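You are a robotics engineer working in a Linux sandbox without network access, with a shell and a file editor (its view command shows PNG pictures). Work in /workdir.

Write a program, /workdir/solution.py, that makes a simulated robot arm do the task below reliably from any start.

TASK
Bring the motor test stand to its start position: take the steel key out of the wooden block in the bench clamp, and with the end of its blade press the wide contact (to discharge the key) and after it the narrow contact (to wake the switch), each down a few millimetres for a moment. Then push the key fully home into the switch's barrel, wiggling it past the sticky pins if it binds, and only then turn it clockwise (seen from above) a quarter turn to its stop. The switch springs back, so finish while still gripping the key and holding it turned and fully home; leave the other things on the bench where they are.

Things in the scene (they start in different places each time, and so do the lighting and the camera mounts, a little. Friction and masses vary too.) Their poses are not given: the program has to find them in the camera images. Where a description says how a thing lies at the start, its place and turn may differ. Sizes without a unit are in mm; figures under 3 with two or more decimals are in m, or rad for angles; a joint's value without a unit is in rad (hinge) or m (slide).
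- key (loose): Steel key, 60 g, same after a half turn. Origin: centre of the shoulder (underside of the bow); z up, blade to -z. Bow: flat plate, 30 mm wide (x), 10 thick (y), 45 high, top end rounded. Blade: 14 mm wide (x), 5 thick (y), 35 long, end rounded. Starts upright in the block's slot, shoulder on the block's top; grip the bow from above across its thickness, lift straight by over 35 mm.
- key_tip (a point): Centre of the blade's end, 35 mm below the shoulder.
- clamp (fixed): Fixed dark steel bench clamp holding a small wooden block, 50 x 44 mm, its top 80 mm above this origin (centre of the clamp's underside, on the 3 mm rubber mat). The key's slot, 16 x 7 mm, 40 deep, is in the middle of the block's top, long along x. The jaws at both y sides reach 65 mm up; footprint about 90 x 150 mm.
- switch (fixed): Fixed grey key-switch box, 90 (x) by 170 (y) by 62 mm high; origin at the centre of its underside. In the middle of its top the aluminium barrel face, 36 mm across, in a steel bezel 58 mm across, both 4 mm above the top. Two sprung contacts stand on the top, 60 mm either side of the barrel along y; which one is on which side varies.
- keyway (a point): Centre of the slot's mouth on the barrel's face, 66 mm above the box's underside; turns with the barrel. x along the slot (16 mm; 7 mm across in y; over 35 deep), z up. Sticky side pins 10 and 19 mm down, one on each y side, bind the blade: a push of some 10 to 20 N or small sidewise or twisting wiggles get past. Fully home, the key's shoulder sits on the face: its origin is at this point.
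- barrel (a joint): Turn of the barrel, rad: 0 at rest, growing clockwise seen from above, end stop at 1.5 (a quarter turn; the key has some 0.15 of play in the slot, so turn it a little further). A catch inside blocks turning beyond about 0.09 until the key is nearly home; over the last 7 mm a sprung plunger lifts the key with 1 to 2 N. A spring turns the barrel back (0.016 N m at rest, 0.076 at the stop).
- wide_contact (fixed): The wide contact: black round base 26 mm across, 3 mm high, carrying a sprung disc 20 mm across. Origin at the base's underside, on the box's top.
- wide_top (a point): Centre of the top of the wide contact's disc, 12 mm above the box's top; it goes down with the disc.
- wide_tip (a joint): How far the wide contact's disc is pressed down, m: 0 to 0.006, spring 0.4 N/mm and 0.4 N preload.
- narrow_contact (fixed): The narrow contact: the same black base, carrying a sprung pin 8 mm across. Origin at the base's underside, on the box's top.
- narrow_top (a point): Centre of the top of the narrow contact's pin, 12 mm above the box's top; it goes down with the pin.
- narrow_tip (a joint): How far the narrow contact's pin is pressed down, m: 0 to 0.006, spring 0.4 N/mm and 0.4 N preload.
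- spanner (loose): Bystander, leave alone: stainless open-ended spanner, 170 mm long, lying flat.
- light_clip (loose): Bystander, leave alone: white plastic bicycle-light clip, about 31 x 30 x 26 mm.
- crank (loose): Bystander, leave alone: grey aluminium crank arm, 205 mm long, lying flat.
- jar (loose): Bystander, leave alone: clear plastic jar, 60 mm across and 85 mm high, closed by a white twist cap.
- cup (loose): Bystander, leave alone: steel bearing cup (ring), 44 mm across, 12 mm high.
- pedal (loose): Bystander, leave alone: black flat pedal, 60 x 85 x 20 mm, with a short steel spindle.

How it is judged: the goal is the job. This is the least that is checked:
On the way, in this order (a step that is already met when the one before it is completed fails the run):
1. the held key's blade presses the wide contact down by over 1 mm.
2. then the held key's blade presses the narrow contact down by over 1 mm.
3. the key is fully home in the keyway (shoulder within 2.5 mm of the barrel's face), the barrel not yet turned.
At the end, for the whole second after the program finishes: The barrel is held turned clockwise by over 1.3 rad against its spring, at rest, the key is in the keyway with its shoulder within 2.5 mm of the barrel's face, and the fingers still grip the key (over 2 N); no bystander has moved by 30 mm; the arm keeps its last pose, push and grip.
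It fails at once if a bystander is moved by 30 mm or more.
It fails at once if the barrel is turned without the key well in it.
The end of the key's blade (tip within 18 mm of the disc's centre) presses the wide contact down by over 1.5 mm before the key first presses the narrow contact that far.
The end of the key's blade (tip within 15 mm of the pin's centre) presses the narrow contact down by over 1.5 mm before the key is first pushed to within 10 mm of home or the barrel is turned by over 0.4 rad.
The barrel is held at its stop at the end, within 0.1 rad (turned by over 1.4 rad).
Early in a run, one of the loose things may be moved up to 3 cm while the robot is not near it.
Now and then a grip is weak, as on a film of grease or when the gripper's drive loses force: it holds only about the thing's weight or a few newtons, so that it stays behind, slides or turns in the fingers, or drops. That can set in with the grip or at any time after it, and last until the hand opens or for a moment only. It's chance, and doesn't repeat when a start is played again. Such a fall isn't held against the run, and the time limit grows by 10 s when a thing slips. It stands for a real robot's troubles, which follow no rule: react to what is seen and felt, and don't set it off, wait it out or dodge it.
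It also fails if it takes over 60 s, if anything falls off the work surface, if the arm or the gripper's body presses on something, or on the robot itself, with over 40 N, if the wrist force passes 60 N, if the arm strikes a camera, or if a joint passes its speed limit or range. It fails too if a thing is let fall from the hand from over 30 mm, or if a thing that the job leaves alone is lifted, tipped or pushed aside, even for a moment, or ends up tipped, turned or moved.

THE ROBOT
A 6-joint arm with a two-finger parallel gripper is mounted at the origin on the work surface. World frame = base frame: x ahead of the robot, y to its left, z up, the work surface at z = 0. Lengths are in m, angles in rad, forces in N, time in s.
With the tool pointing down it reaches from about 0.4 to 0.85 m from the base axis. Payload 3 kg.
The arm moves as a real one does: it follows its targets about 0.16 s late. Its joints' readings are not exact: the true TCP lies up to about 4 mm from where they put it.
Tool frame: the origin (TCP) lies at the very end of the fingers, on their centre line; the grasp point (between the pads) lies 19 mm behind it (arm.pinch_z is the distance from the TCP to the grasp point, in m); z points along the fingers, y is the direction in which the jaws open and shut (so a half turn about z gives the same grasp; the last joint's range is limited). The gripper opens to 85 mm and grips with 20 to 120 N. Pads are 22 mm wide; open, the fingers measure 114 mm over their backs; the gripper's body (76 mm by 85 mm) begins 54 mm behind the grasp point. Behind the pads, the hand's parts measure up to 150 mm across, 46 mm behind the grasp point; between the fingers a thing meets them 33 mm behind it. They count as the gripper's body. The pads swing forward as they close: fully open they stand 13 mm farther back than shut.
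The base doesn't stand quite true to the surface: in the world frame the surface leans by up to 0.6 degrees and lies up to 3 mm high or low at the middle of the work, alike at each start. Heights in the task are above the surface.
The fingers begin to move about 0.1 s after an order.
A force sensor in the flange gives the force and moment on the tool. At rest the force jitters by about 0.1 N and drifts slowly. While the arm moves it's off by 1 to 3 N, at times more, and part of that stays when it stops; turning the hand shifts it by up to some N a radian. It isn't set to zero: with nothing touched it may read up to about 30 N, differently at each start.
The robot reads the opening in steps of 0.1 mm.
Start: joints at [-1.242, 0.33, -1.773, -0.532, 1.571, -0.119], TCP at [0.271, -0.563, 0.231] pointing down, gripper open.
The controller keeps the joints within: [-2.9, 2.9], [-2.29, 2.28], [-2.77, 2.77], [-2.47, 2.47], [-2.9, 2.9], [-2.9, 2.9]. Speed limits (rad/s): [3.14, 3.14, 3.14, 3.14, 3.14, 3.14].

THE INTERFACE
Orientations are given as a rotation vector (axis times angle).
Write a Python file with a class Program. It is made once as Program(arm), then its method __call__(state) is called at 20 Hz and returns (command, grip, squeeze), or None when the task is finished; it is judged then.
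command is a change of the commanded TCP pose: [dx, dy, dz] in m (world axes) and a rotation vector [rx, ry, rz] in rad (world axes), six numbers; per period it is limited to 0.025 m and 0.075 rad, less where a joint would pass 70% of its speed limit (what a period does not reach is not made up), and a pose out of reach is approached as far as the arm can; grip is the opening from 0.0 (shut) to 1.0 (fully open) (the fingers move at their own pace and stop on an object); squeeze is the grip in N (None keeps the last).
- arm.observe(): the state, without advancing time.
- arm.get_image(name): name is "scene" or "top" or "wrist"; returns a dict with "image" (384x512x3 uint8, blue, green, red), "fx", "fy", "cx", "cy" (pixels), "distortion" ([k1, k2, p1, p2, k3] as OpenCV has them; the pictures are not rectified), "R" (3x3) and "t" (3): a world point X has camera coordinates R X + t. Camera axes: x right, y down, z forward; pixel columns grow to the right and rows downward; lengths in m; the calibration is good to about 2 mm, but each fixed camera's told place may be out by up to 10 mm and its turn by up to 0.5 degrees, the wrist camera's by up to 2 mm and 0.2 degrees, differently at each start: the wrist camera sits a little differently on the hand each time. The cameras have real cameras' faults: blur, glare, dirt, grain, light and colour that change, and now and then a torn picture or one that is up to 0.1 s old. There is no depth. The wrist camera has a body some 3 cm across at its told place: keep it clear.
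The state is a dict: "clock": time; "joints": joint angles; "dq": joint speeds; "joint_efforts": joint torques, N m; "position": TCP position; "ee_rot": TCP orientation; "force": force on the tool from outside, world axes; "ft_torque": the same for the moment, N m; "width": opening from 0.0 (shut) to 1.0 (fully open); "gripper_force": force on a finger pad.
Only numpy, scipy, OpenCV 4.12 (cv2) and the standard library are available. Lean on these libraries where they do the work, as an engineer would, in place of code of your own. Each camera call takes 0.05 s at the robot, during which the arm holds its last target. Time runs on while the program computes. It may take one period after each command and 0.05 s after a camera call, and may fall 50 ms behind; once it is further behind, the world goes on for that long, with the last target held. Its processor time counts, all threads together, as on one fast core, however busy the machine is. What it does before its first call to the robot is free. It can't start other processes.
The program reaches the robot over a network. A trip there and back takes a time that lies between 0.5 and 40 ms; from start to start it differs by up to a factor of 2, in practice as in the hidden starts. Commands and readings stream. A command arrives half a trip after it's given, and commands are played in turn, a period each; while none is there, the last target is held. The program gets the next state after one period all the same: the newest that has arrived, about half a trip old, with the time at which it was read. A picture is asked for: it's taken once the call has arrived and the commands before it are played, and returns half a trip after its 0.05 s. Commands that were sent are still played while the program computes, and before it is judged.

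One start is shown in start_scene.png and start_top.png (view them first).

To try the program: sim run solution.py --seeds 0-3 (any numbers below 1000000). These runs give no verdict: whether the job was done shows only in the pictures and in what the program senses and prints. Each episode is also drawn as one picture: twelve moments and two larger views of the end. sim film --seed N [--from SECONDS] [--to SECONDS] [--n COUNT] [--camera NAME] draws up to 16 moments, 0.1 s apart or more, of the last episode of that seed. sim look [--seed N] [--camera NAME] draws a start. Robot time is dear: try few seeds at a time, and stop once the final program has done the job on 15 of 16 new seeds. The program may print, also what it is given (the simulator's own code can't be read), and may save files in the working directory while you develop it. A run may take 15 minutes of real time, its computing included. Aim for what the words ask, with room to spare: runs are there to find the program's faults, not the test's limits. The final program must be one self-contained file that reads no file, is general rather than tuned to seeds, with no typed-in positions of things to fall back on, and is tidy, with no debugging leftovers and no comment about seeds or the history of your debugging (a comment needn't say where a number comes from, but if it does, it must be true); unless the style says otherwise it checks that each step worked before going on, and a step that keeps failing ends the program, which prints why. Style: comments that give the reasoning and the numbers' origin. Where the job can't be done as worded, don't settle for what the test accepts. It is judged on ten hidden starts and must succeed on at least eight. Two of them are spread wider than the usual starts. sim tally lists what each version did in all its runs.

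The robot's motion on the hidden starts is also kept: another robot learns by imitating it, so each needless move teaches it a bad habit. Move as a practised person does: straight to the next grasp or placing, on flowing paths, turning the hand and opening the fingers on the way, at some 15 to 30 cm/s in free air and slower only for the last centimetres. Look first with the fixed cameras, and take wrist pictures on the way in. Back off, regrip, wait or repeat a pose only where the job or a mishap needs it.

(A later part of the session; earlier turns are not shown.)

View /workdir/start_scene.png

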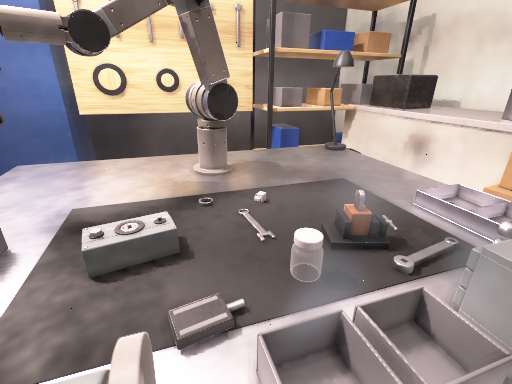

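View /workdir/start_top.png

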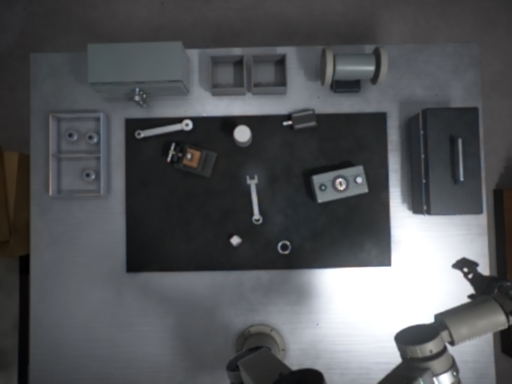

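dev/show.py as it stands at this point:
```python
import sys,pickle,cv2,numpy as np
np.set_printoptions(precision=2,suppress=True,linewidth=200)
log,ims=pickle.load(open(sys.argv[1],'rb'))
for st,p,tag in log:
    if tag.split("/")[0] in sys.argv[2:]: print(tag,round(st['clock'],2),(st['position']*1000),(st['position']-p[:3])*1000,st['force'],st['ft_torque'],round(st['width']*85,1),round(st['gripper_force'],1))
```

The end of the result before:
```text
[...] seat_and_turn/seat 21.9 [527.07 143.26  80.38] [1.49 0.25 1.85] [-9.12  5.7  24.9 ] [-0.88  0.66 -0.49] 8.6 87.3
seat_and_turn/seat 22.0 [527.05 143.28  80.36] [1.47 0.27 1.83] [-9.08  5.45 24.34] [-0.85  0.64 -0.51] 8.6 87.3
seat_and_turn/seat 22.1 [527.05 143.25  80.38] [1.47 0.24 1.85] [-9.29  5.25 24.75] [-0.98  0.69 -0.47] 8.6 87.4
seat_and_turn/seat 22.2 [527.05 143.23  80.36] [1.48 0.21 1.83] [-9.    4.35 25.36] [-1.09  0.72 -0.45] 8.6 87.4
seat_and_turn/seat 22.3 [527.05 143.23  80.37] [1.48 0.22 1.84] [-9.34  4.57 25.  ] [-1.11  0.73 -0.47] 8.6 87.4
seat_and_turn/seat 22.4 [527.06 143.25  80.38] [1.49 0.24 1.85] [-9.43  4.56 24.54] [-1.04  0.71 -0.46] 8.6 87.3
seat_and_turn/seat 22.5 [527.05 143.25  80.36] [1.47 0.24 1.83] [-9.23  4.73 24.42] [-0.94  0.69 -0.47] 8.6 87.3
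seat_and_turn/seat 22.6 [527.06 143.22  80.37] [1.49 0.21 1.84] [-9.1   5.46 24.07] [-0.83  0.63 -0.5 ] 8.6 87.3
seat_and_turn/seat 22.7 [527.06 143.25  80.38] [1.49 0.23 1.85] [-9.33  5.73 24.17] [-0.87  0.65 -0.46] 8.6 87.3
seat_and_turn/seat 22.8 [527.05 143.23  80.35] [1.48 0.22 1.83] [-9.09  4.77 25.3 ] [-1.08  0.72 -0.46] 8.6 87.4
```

```bash
cd /workdir; cat > dev/dips.py <<'E'
import sys,pickle,numpy as np,itertools
for f in sys.argv[1:]:
    try: log,ims=pickle.load(open(f,'rb'))
    except Exception as e: continue
    try:
        t=np.array([l[0]['clock'] for l in log]); g=np.array([l[0]['gripper_force'] for l in log]); w=np.array([l[0]['width'] for l in log])*85
    except Exception: continue
    if not (g>40).any(): continue
    i0=np.argmax(g>40); out=[]
    for k,grp in itertools.groupby(range(i0,len(g)),lambda i:g[i]<45 and 6<w[i]<11):
        grp=list(grp)
        if k: out.append('%.2f-%.2f min%.1f %s'%(t[grp[0]],t[grp[-1]],g[grp].min(),log[grp[0]][2] if len(log[grp[0]])>2 else ''))
    print(f,'T%.1f'%t[-1],out)
E
python3 dev/dips.py data/old/*.pkl data/old2/*.pkl data/r_*.pkl
```

```text
data/old/r_10236903.pkl T19.5 []
data/old/r_14135543.pkl T16.3 []
data/old/r_15480483.pkl T19.9 []
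data/old/r_215455383.pkl T29.4 []
data/old/r_215455386.pkl T18.2 []
data/old/r_472923.pkl T17.0 []
data/old/r_9486657.pkl T16.7 []
data/old/r_9522872.pkl T16.6 []
data/old2/r_12280953.pkl T18.2 []
data/old2/r_13910294.pkl T19.4 []
data/old2/r_14159139.pkl T19.4 []
data/old2/r_3478968.pkl T17.4 []
data/old2/r_4297370.pkl T19.3 []
data/old2/r_7946944.pkl T19.4 []
data/old2/r_8892717.pkl T18.5 []
data/old2/r_9867696.pkl T18.5 []
data/r_1121147.pkl T19.7 []
data/r_12428185.pkl T26.3 ['5.62-11.77 min0.0 carry', '12.32-12.32 min0.0 take_key/close_on_key']
data/r_15382259.pkl T17.8 []
data/r_4576261.pkl T22.9 ['4.31-4.71 min1.2 take_key', '4.96-4.96 min0.0 put_back/let_go', '6.66-6.66 min23.0 take_key/close_on_key', '12.86-13.01 min4.7 hop']
data/r_6612391.pkl T17.9 []
data/r_9063351.pkl T30.9 ['8.14-8.24 min3.2 carry/until_below', '17.04-17.04 min0.0 take_key/close_on_key']
```

```bash
cd /workdir; python3 dev/show.py data/r_9063351.pkl take_key put_back carry press | cut -c1-200 | awk '$2>7.9 && $2<18.6' | awk 'NR%2==0'
```

```text
carry/until_below 7.99 [ 625.64 -246.92  165.34] [-2.87 39.64  5.5 ] [7.42 1.18 4.38] [-0.11 -0.26  0.19] 8.7 79.0
carry/until_below 8.09 [ 627.34 -263.67  164.75] [-0.88 30.03  9.77] [8.25 1.51 3.5 ] [-0.07 -0.29  0.18] 8.7 79.0
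carry/until_below 8.19 [ 628.22 -278.93  163.05] [ 0.25 17.33 16.26] [8.37 0.63 5.95] [-0.11 -0.26  0.18] 9.9 4.1
carry/until_below 8.29 [ 627.84 -288.57  157.9 ] [-0.11  7.81 20.69] [7.6  1.46 5.55] [-0.09 -0.27  0.18] 8.5 83.7
carry/until_below 8.39 [ 626.55 -292.93  149.05] [-1.4   3.45 20.02] [7.02 0.89 4.82] [-0.08 -0.24  0.18] 8.5 83.8
carry/steady/spot_switch 8.49 [ 628.67 -296.05  142.83] [ 0.72  0.33 19.75] [6.95 1.86 4.44] [-0.08 -0.26  0.18] 8.5 83.8
press/until_below 8.69 [ 629.26 -297.    128.38] [ 1.57 -0.59  6.72] [8.35 1.69 3.97] [-0.07 -0.28  0.2 ] 8.5 83.8
press/until_below 8.79 [ 628.76 -296.72  124.9 ] [ 1.89 -0.23  6.18] [8.25 1.78 4.38] [-0.02 -0.3   0.2 ] 8.5 83.8
press/until_below 8.89 [ 628.41 -296.66  123.06] [ 1.8  -0.13  5.29] [8.3  1.59 6.07] [-0.07 -0.34  0.19] 8.5 83.8
put_back 8.99 [ 628.08 -296.85  121.26] [ 1.47 -0.32  3.31] [ 5.84  4.15 17.47] [0.5  0.21 0.17] 8.5 85.8
put_back 9.09 [ 628.45 -297.27  121.15] [ 1.84 -0.75 -0.95] [ 6.32  3.58 22.42] [0.3  0.14 0.19] 8.5 86.6
put_back 9.19 [ 628.52 -297.37  121.16] [  1.91  -0.84 -12.66] [ 6.01  3.62 23.31] [0.39 0.15 0.19] 8.5 86.7
put_back 9.29 [ 628.5  -297.36  121.2 ] [  1.89  -0.84 -28.14] [ 7.08  3.17 19.97] [ 0.27 -0.04  0.19] 8.5 86.4
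put_back 9.39 [ 625.47 -295.72  123.16] [ -1.07  -0.03 -37.9 ] [7.46 1.46 3.74] [-0.1  -0.32  0.17] 8.5 84.2
put_back 9.49 [ 624.09 -294.88  134.06] [ -1.98  -4.65 -31.15] [7.31 1.34 4.44] [-0.05 -0.27  0.17] 8.5 84.0
put_back 9.59 [ 624.21 -294.96  147.01] [ -0.74 -17.68 -18.38] [7.8  2.24 4.94] [-0.05 -0.29  0.18] 8.5 84.0
put_back 9.69 [ 623.67 -294.53  157.12] [  0.5  -37.69  -8.27] [6.15 0.52 4.15] [-0.15 -0.2   0.18] 8.5 84.0
put_back 9.79 [ 625.12 -287.06  164.9 ] [  4.11 -55.29  -0.49] [8.01 0.15 5.75] [-0.17 -0.3   0.19] 8.5 84.0
put_back 9.89 [ 622.39 -268.04  163.86] [  3.63 -62.17  -1.53] [7.9  1.25 4.57] [-0.08 -0.25  0.17] 8.5 84.0
put_back 9.99 [ 620.99 -245.47  164.3 ] [  4.47 -65.5   -1.09] [7.48 1.74 4.01] [-0.09 -0.28  0.18] 8.5 84.0
put_back 10.09 [ 619.12 -220.57  164.47] [  4.84 -66.51  -0.92] [7.87 0.58 3.71] [-0.1  -0.27  0.17] 8.5 84.0
put_back 10.19 [ 617.11 -194.9   164.5 ] [  5.07 -66.74  -0.89] [8.31 2.25 4.32] [-0.07 -0.29  0.21] 8.5 84.0
put_back 10.29 [ 614.98 -169.06  164.52] [  5.19 -66.81  -0.87] [7.32 1.06 4.55] [-0.08 -0.26  0.18] 8.5 84.0
put_back 10.39 [ 612.85 -143.2   164.57] [  5.3  -66.85  -0.82] [7.22 1.64 4.16] [-0.08 -0.28  0.2 ] 8.5 84.0
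put_back 10.49 [ 610.72 -117.31  164.6 ] [  5.42 -66.86  -0.8 ] [7.07 1.86 4.68] [-0.06 -0.26  0.16] 8.5 84.0
put_back 10.59 [608.59 -91.43 164.62] [  5.53 -66.89  -0.77] [6.96 1.77 5.39] [-0.1  -0.26  0.17] 8.5 84.0
put_back 10.69 [606.46 -65.57 164.63] [  5.64 -66.93  -0.76] [8.82 0.55 4.46] [-0.08 -0.27  0.19] 8.5 84.0
put_back 10.79 [604.31 -39.64 164.62] [  5.73 -66.9   -0.77] [7.69 2.84 4.88] [-0.08 -0.27  0.18] 8.5 84.0
put_back 10.89 [602.17 -13.75 164.63] [  5.83 -66.92  -0.76] [7.28 1.66 5.75] [-0.06 -0.23  0.16] 8.5 84.0
put_back 10.99 [600.04  12.11 164.65] [  5.94 -66.96  -0.74] [8.   1.43 5.  ] [-0.06 -0.29  0.18] 8.5 84.0
put_back 11.09 [597.9   38.02 164.68] [  6.04 -66.95  -0.71] [7.3  0.   4.64] [-0.06 -0.27  0.19] 8.5 84.0
put_back 11.19 [595.58  63.86 164.68] [  5.97 -67.01  -0.72] [7.54 1.74 3.96] [-0.09 -0.28  0.21] 8.5 84.0
put_back 11.29 [592.25  89.74 164.68] [  4.88 -67.04  -0.71] [8.25 0.98 4.  ] [-0.06 -0.29  0.19] 8.5 84.0
put_back 11.39 [589.22 115.52 166.04] [  3.98 -65.85   0.64] [8.7  2.11 4.22] [-0.08 -0.29  0.2 ] 8.5 84.0
put_back 11.49 [588.25 141.35 168.  ] [  4.68 -59.35   2.61] [8.79 1.58 3.67] [-0.09 -0.25  0.18] 8.5 83.9
put_back 11.59 [586.23 166.17 168.24] [  3.66 -46.17   4.04] [7.43 1.66 4.58] [-0.05 -0.25  0.18] 8.5 83.9
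put_back 11.69 [584.27 187.56 168.19] [  2.09 -29.21   9.18] [7.54 1.72 3.95] [-0.01 -0.23  0.15] 8.5 84.0
put_back 11.79 [582.99 202.66 167.2 ] [  0.86 -14.6   16.64] [8.21 1.91 4.64] [-0.03 -0.26  0.18] 8.5 84.0
put_back/enter/until_below 11.89 [580.86 211.07 161.1 ] [-1.27 -6.19 18.74] [7.38 2.44 5.49] [-0.02 -0.21  0.14] 8.5 84.1
put_back/enter/until_below 11.99 [581.94 215.02 154.75] [-0.19 -2.24 17.64] [6.95 1.34 4.96] [-0.08 -0.22  0.15] 8.5 84.1
put_back/enter/until_below 12.09 [584.55 216.93 149.26] [ 2.42 -0.33 13.1 ] [8.   1.81 5.59] [-0.07 -0.27  0.17] 8.5 84.0
put_back/enter/until_below 12.19 [583.97 217.27 142.24] [1.83 0.01 6.07] [7.   1.68 4.74] [-0.05 -0.25  0.16] 8.5 84.0
put_back/enter 12.29 [583.2  217.26 138.41] [1.22 0.06 2.24] [7.44 1.46 4.95] [-0.07 -0.22  0.16] 8.5 84.0
put_back/enter 12.39 [582.8  217.32 137.13] [0.85 0.13 0.97] [7.3  1.17 5.09] [-0.08 -0.24  0.16] 8.5 84.0
put_back/enter 12.49 [582.5  217.29 136.71] [0.56 0.1  2.  ] [7.61 1.32 5.17] [-0.08 -0.24  0.17] 8.5 84.0
put_back/enter 12.59 [582.26 217.27 136.45] [0.31 0.08 2.  ] [7.49 1.3  5.07] [-0.07 -0.24  0.17] 8.5 84.0
put_back/enter 12.69 [582.13 217.28 135.62] [0.18 0.09 2.  ] [7.79 1.22 4.68] [-0.07 -0.25  0.18] 8.5 84.0
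put_back/enter 12.79 [582.05 217.24 134.78] [0.11 0.05 2.  ] [8.04 0.95 4.66] [-0.09 -0.27  0.17] 8.5 84.0
put_back/enter 12.89 [582.02 217.24 134.02] [0.07 0.05 2.  ] [7.74 1.38 4.86] [-0.08 -0.26  0.17] 8.5 84.0
put_back/enter 12.99 [581.99 217.22 133.17] [0.04 0.03 2.  ] [8.   1.27 5.04] [-0.07 -0.25  0.17] 8.5 84.0
put_back/enter 13.09 [581.98 217.2  132.34] [0.03 0.01 2.  ] [7.59 1.18 4.75] [-0.07 -0.26  0.17] 8.5 84.0
put_back/enter 13.19 [581.94 217.23 131.51] [-0.    0.04  2.  ] [7.77 0.85 5.34] [-0.08 -0.24  0.18] 8.5 84.0
put_back/enter 13.29 [581.99 217.22 130.77] [0.04 0.03 2.  ] [8.02 1.19 5.12] [-0.09 -0.26  0.19] 8.5 84.0
put_back/enter 13.39 [581.97 217.24 129.9 ] [0.02 0.05 2.  ] [7.96 1.29 5.16] [-0.08 -0.25  0.16] 8.5 84.0
put_back 13.49 [581.98 217.22 129.12] [0.04 0.03 3.3 ] [8.32 1.05 5.47] [-0.1  -0.27  0.19] 8.5 84.0
put_back 13.59 [582.01 217.23 128.08] [0.05 0.04 3.3 ] [8.15 1.05 5.56] [-0.1  -0.25  0.18] 8.5 84.0
put_back 13.69 [581.93 217.2  126.46] [-0.04  0.    3.3 ] [7.75 0.84 5.12] [-0.1  -0.25  0.16] 8.5 84.0
put_back 13.79 [581.95 217.23 125.23] [-0.04  0.03  3.3 ] [7.67 1.13 4.82] [-0.08 -0.24  0.18] 8.5 84.0
put_back 13.89 [581.96 217.23 123.82] [-0.05  0.02  3.3 ] [7.68 1.32 4.85] [-0.07 -0.22  0.17] 8.5 84.0
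put_back 13.99 [582.   217.21 122.47] [-0.05 -0.01  3.3 ] [7.62 0.84 5.03] [-0.1  -0.25  0.17] 8.5 84.0
put_back 14.09 [582.01 217.25 121.14] [-0.06  0.02  3.3 ] [7.69 1.09 5.05] [-0.1  -0.25  0.19] 8.5 84.0
put_back 14.19 [582.04 217.24 119.76] [-0.06 -0.    3.3 ] [7.65 1.56 5.11] [-0.09 -0.21  0.17] 8.5 84.0
put_back 14.29 [582.08 217.24 118.42] [-0.05 -0.01  3.3 ] [7.58 1.26 4.64] [-0.08 -0.25  0.18] 8.5 84.0
put_back 14.39 [582.09 217.26 117.05] [-0.06  0.01  3.3 ] [7.38 1.31 4.52] [-0.08 -0.24  0.16] 8.5 84.0
put_back 14.49 [582.14 217.24 115.71] [-0.04 -0.02  3.3 ] [7.17 1.44 4.56] [-0.06 -0.23  0.14] 8.5 84.0
put_back 14.59 [582.16 217.24 114.35] [-0.04 -0.03  3.3 ] [7.31 1.32 4.61] [-0.07 -0.24  0.16] 8.5 84.0
put_back 14.69 [582.22 217.28 113.05] [0.01 0.   3.3 ] [7.08 1.48 4.82] [-0.07 -0.23  0.15] 8.5 84.0
put_back 14.79 [582.22 217.27 111.67] [ 0.  -0.   3.3] [7.86 0.82 4.71] [-0.07 -0.24  0.18] 8.5 84.0
put_back 14.89 [582.22 217.31 110.34] [-0.    0.03  3.3 ] [7.88 1.23 5.13] [-0.08 -0.25  0.17] 8.5 84.0
put_back 14.99 [582.24 217.29 108.97] [0.02 0.01 3.3 ] [7.86 1.35 4.96] [-0.07 -0.25  0.16] 8.5 84.0
put_back 15.09 [582.24 217.27 107.62] [ 0.02 -0.01  3.3 ] [7.84 1.46 5.09] [-0.09 -0.26  0.18] 8.5 84.0
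put_back 15.19 [582.26 217.27 106.28] [ 0.04 -0.    3.3 ] [7.49 1.39 5.  ] [-0.07 -0.26  0.17] 8.5 84.0
put_back 15.29 [582.23 217.3  104.9 ] [0.01 0.02 3.3 ] [8.01 1.37 4.46] [-0.09 -0.28  0.17] 8.5 84.0
put_back 15.39 [582.23 217.27 103.54] [ 0.01 -0.    3.3 ] [7.22 0.87 4.59] [-0.1  -0.24  0.17] 8.5 84.0
put_back 15.49 [582.25 217.28 102.22] [0.03 0.   3.3 ] [7.55 0.65 4.96] [-0.08 -0.23  0.17] 8.5 84.0
put_back 15.59 [582.25 217.27 100.86] [ 0.03 -0.    2.2 ] [7.68 1.13 4.86] [-0.07 -0.25  0.17] 8.5 84.0
put_back 15.69 [582.26 217.28  99.6 ] [ 0.04 -0.    1.3 ] [7.31 1.09 5.27] [-0.1  -0.22  0.17] 8.5 84.0
put_back 15.79 [582.21 217.3   98.87] [-0.01  0.02  1.3 ] [7.42 1.42 5.16] [-0.09 -0.24  0.17] 8.5 84.0
put_back 15.89 [582.25 217.3   98.46] [0.03 0.03 1.3 ] [7.41 1.5  5.26] [-0.08 -0.24  0.16] 8.5 84.0
put_back 15.99 [582.24 217.28  97.85] [0.02 0.01 1.3 ] [7.45 1.06 4.99] [-0.09 -0.22  0.16] 8.5 84.0
put_back 16.09 [582.39 217.33  97.54] [0.17 0.05 1.3 ] [6.76 0.78 8.35] [-0.11 -0.13  0.15] 8.5 84.4
put_back 16.19 [582.72 217.38  97.47] [0.5  0.11 1.3 ] [ 5.74  0.69 14.19] [-0.16  0.06  0.17] 8.5 85.2
put_back 16.29 [582.94 217.47  97.46] [0.72 0.2  1.31] [ 5.32  0.61 16.39] [-0.18  0.14  0.17] 8.5 85.5
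put_back/let_go 16.39 [583.07 217.49  97.47] [0.85 0.21 1.32] [ 5.13  0.44 17.2 ] [-0.2   0.2   0.18] 8.5 85.7
put_back/let_go 16.49 [583.05 217.5   97.38] [0.83 0.23 1.23] [8.22 1.24 9.29] [-0.08 -0.32  0.17] 9.1 54.9
put_back/let_go 16.59 [582.84 217.45  96.71] [0.62 0.17 0.56] [7.62 0.87 5.23] [-0.09 -0.25  0.17] 23.0 0.0
take_key/close_on_key 16.69 [582.81 217.42  96.6 ] [0.59 0.14 0.46] [7.73 0.95 5.47] [-0.1  -0.24  0.18] 37.9 0.0
take_key/close_on_key 16.79 [582.46 217.31  96.28] [0.24 0.03 0.14] [7.59 0.9  5.54] [-0.12 -0.23  0.18] 40.0 0.0
take_key/close_on_key 16.89 [582.22 217.28  96.08] [-0.    0.01  0.24] [7.52 0.65 5.69] [-0.09 -0.24  0.17] 32.9 0.0
take_key/close_on_key 16.99 [582.2  217.27  96.06] [-0.02 -0.01  1.29] [7.62 0.89 5.67] [-0.11 -0.24  0.17] 18.0 0.0
take_key 17.09 [582.29 217.3   96.19] [0.07 0.03 1.84] [ 5.94  0.68 19.74] [-0.14  0.05  0.17] 8.6 81.5
take_key 17.19 [582.45 217.34  96.13] [-1.37 -0.53 -0.13] [-4.46 -2.   34.08] [-0.73  2.15  0.15] 8.6 83.2
take_key 17.29 [582.56 217.36  96.04] [-2.47 -0.96 -6.54] [-11.87  -3.96  41.18] [-1.12  3.67  0.15] 8.6 84.3
take_key 17.39 [582.58 217.36  96.08] [ -2.45  -0.97 -17.86] [-11.98  -3.76  40.95] [-1.11  3.66  0.16] 8.6 84.3
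take_key 17.49 [582.08 217.26  96.24] [ -2.9   -1.05 -32.35] [10.05  1.87 12.72] [ 0.03 -0.7   0.17] 8.6 80.6
take_key 17.59 [580.55 216.85 101.14] [ -3.47  -1.1  -42.1 ] [11.63  1.82  2.94] [ 0.1  -1.2   0.17] 8.6 79.1
carry 17.69 [580.83 216.91 113.6 ] [ -1.83   0.33 -41.  ] [8.31 1.57 4.4 ] [-0.06 -0.33  0.16] 8.6 79.2
carry 17.79 [580.59 216.9  127.63] [ -2.18   5.93 -33.31] [9.63 1.47 4.73] [ 0.   -0.75  0.16] 8.6 79.2
carry 17.89 [579.44 216.6  139.91] [ -4.45  18.58 -22.93] [7.55 0.67 4.59] [-0.08 -0.26  0.17] 8.6 79.2
carry 17.99 [578.88 215.67 150.24] [ -6.78  38.08 -12.68] [6.83 1.66 4.95] [ 0.02 -0.21  0.16] 8.6 79.2
carry 18.09 [581.91 206.63 158.32] [-5.92 54.11 -4.6 ] [6.37 1.98 4.15] [ 0.   -0.24  0.16] 8.6 79.2
carry 18.19 [586.5  189.37 163.52] [-3.58 62.75  0.6 ] [8.22 1.24 4.86] [-0.04 -0.28  0.15] 8.6 79.2
carry 18.29 [587.78 166.67 162.98] [-4.54 65.95  0.06] [8.58 1.5  4.23] [-0.03 -0.26  0.16] 8.6 79.2
carry 18.39 [589.14 141.68 162.05] [-5.44 66.86 -0.87] [8.28 1.3  5.14] [-0.07 -0.24  0.17] 8.6 79.2
carry 18.49 [591.69 116.08 162.26] [-5.13 67.17 -0.65] [6.99 1.43 5.09] [-0.07 -0.27  0.17] 8.6 79.2
carry 18.59 [594.06  90.26 162.31] [-5.   67.25 -0.6 ] [8.61 1.35 6.22] [-0.08 -0.24  0.14] 8.6 79.2
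```

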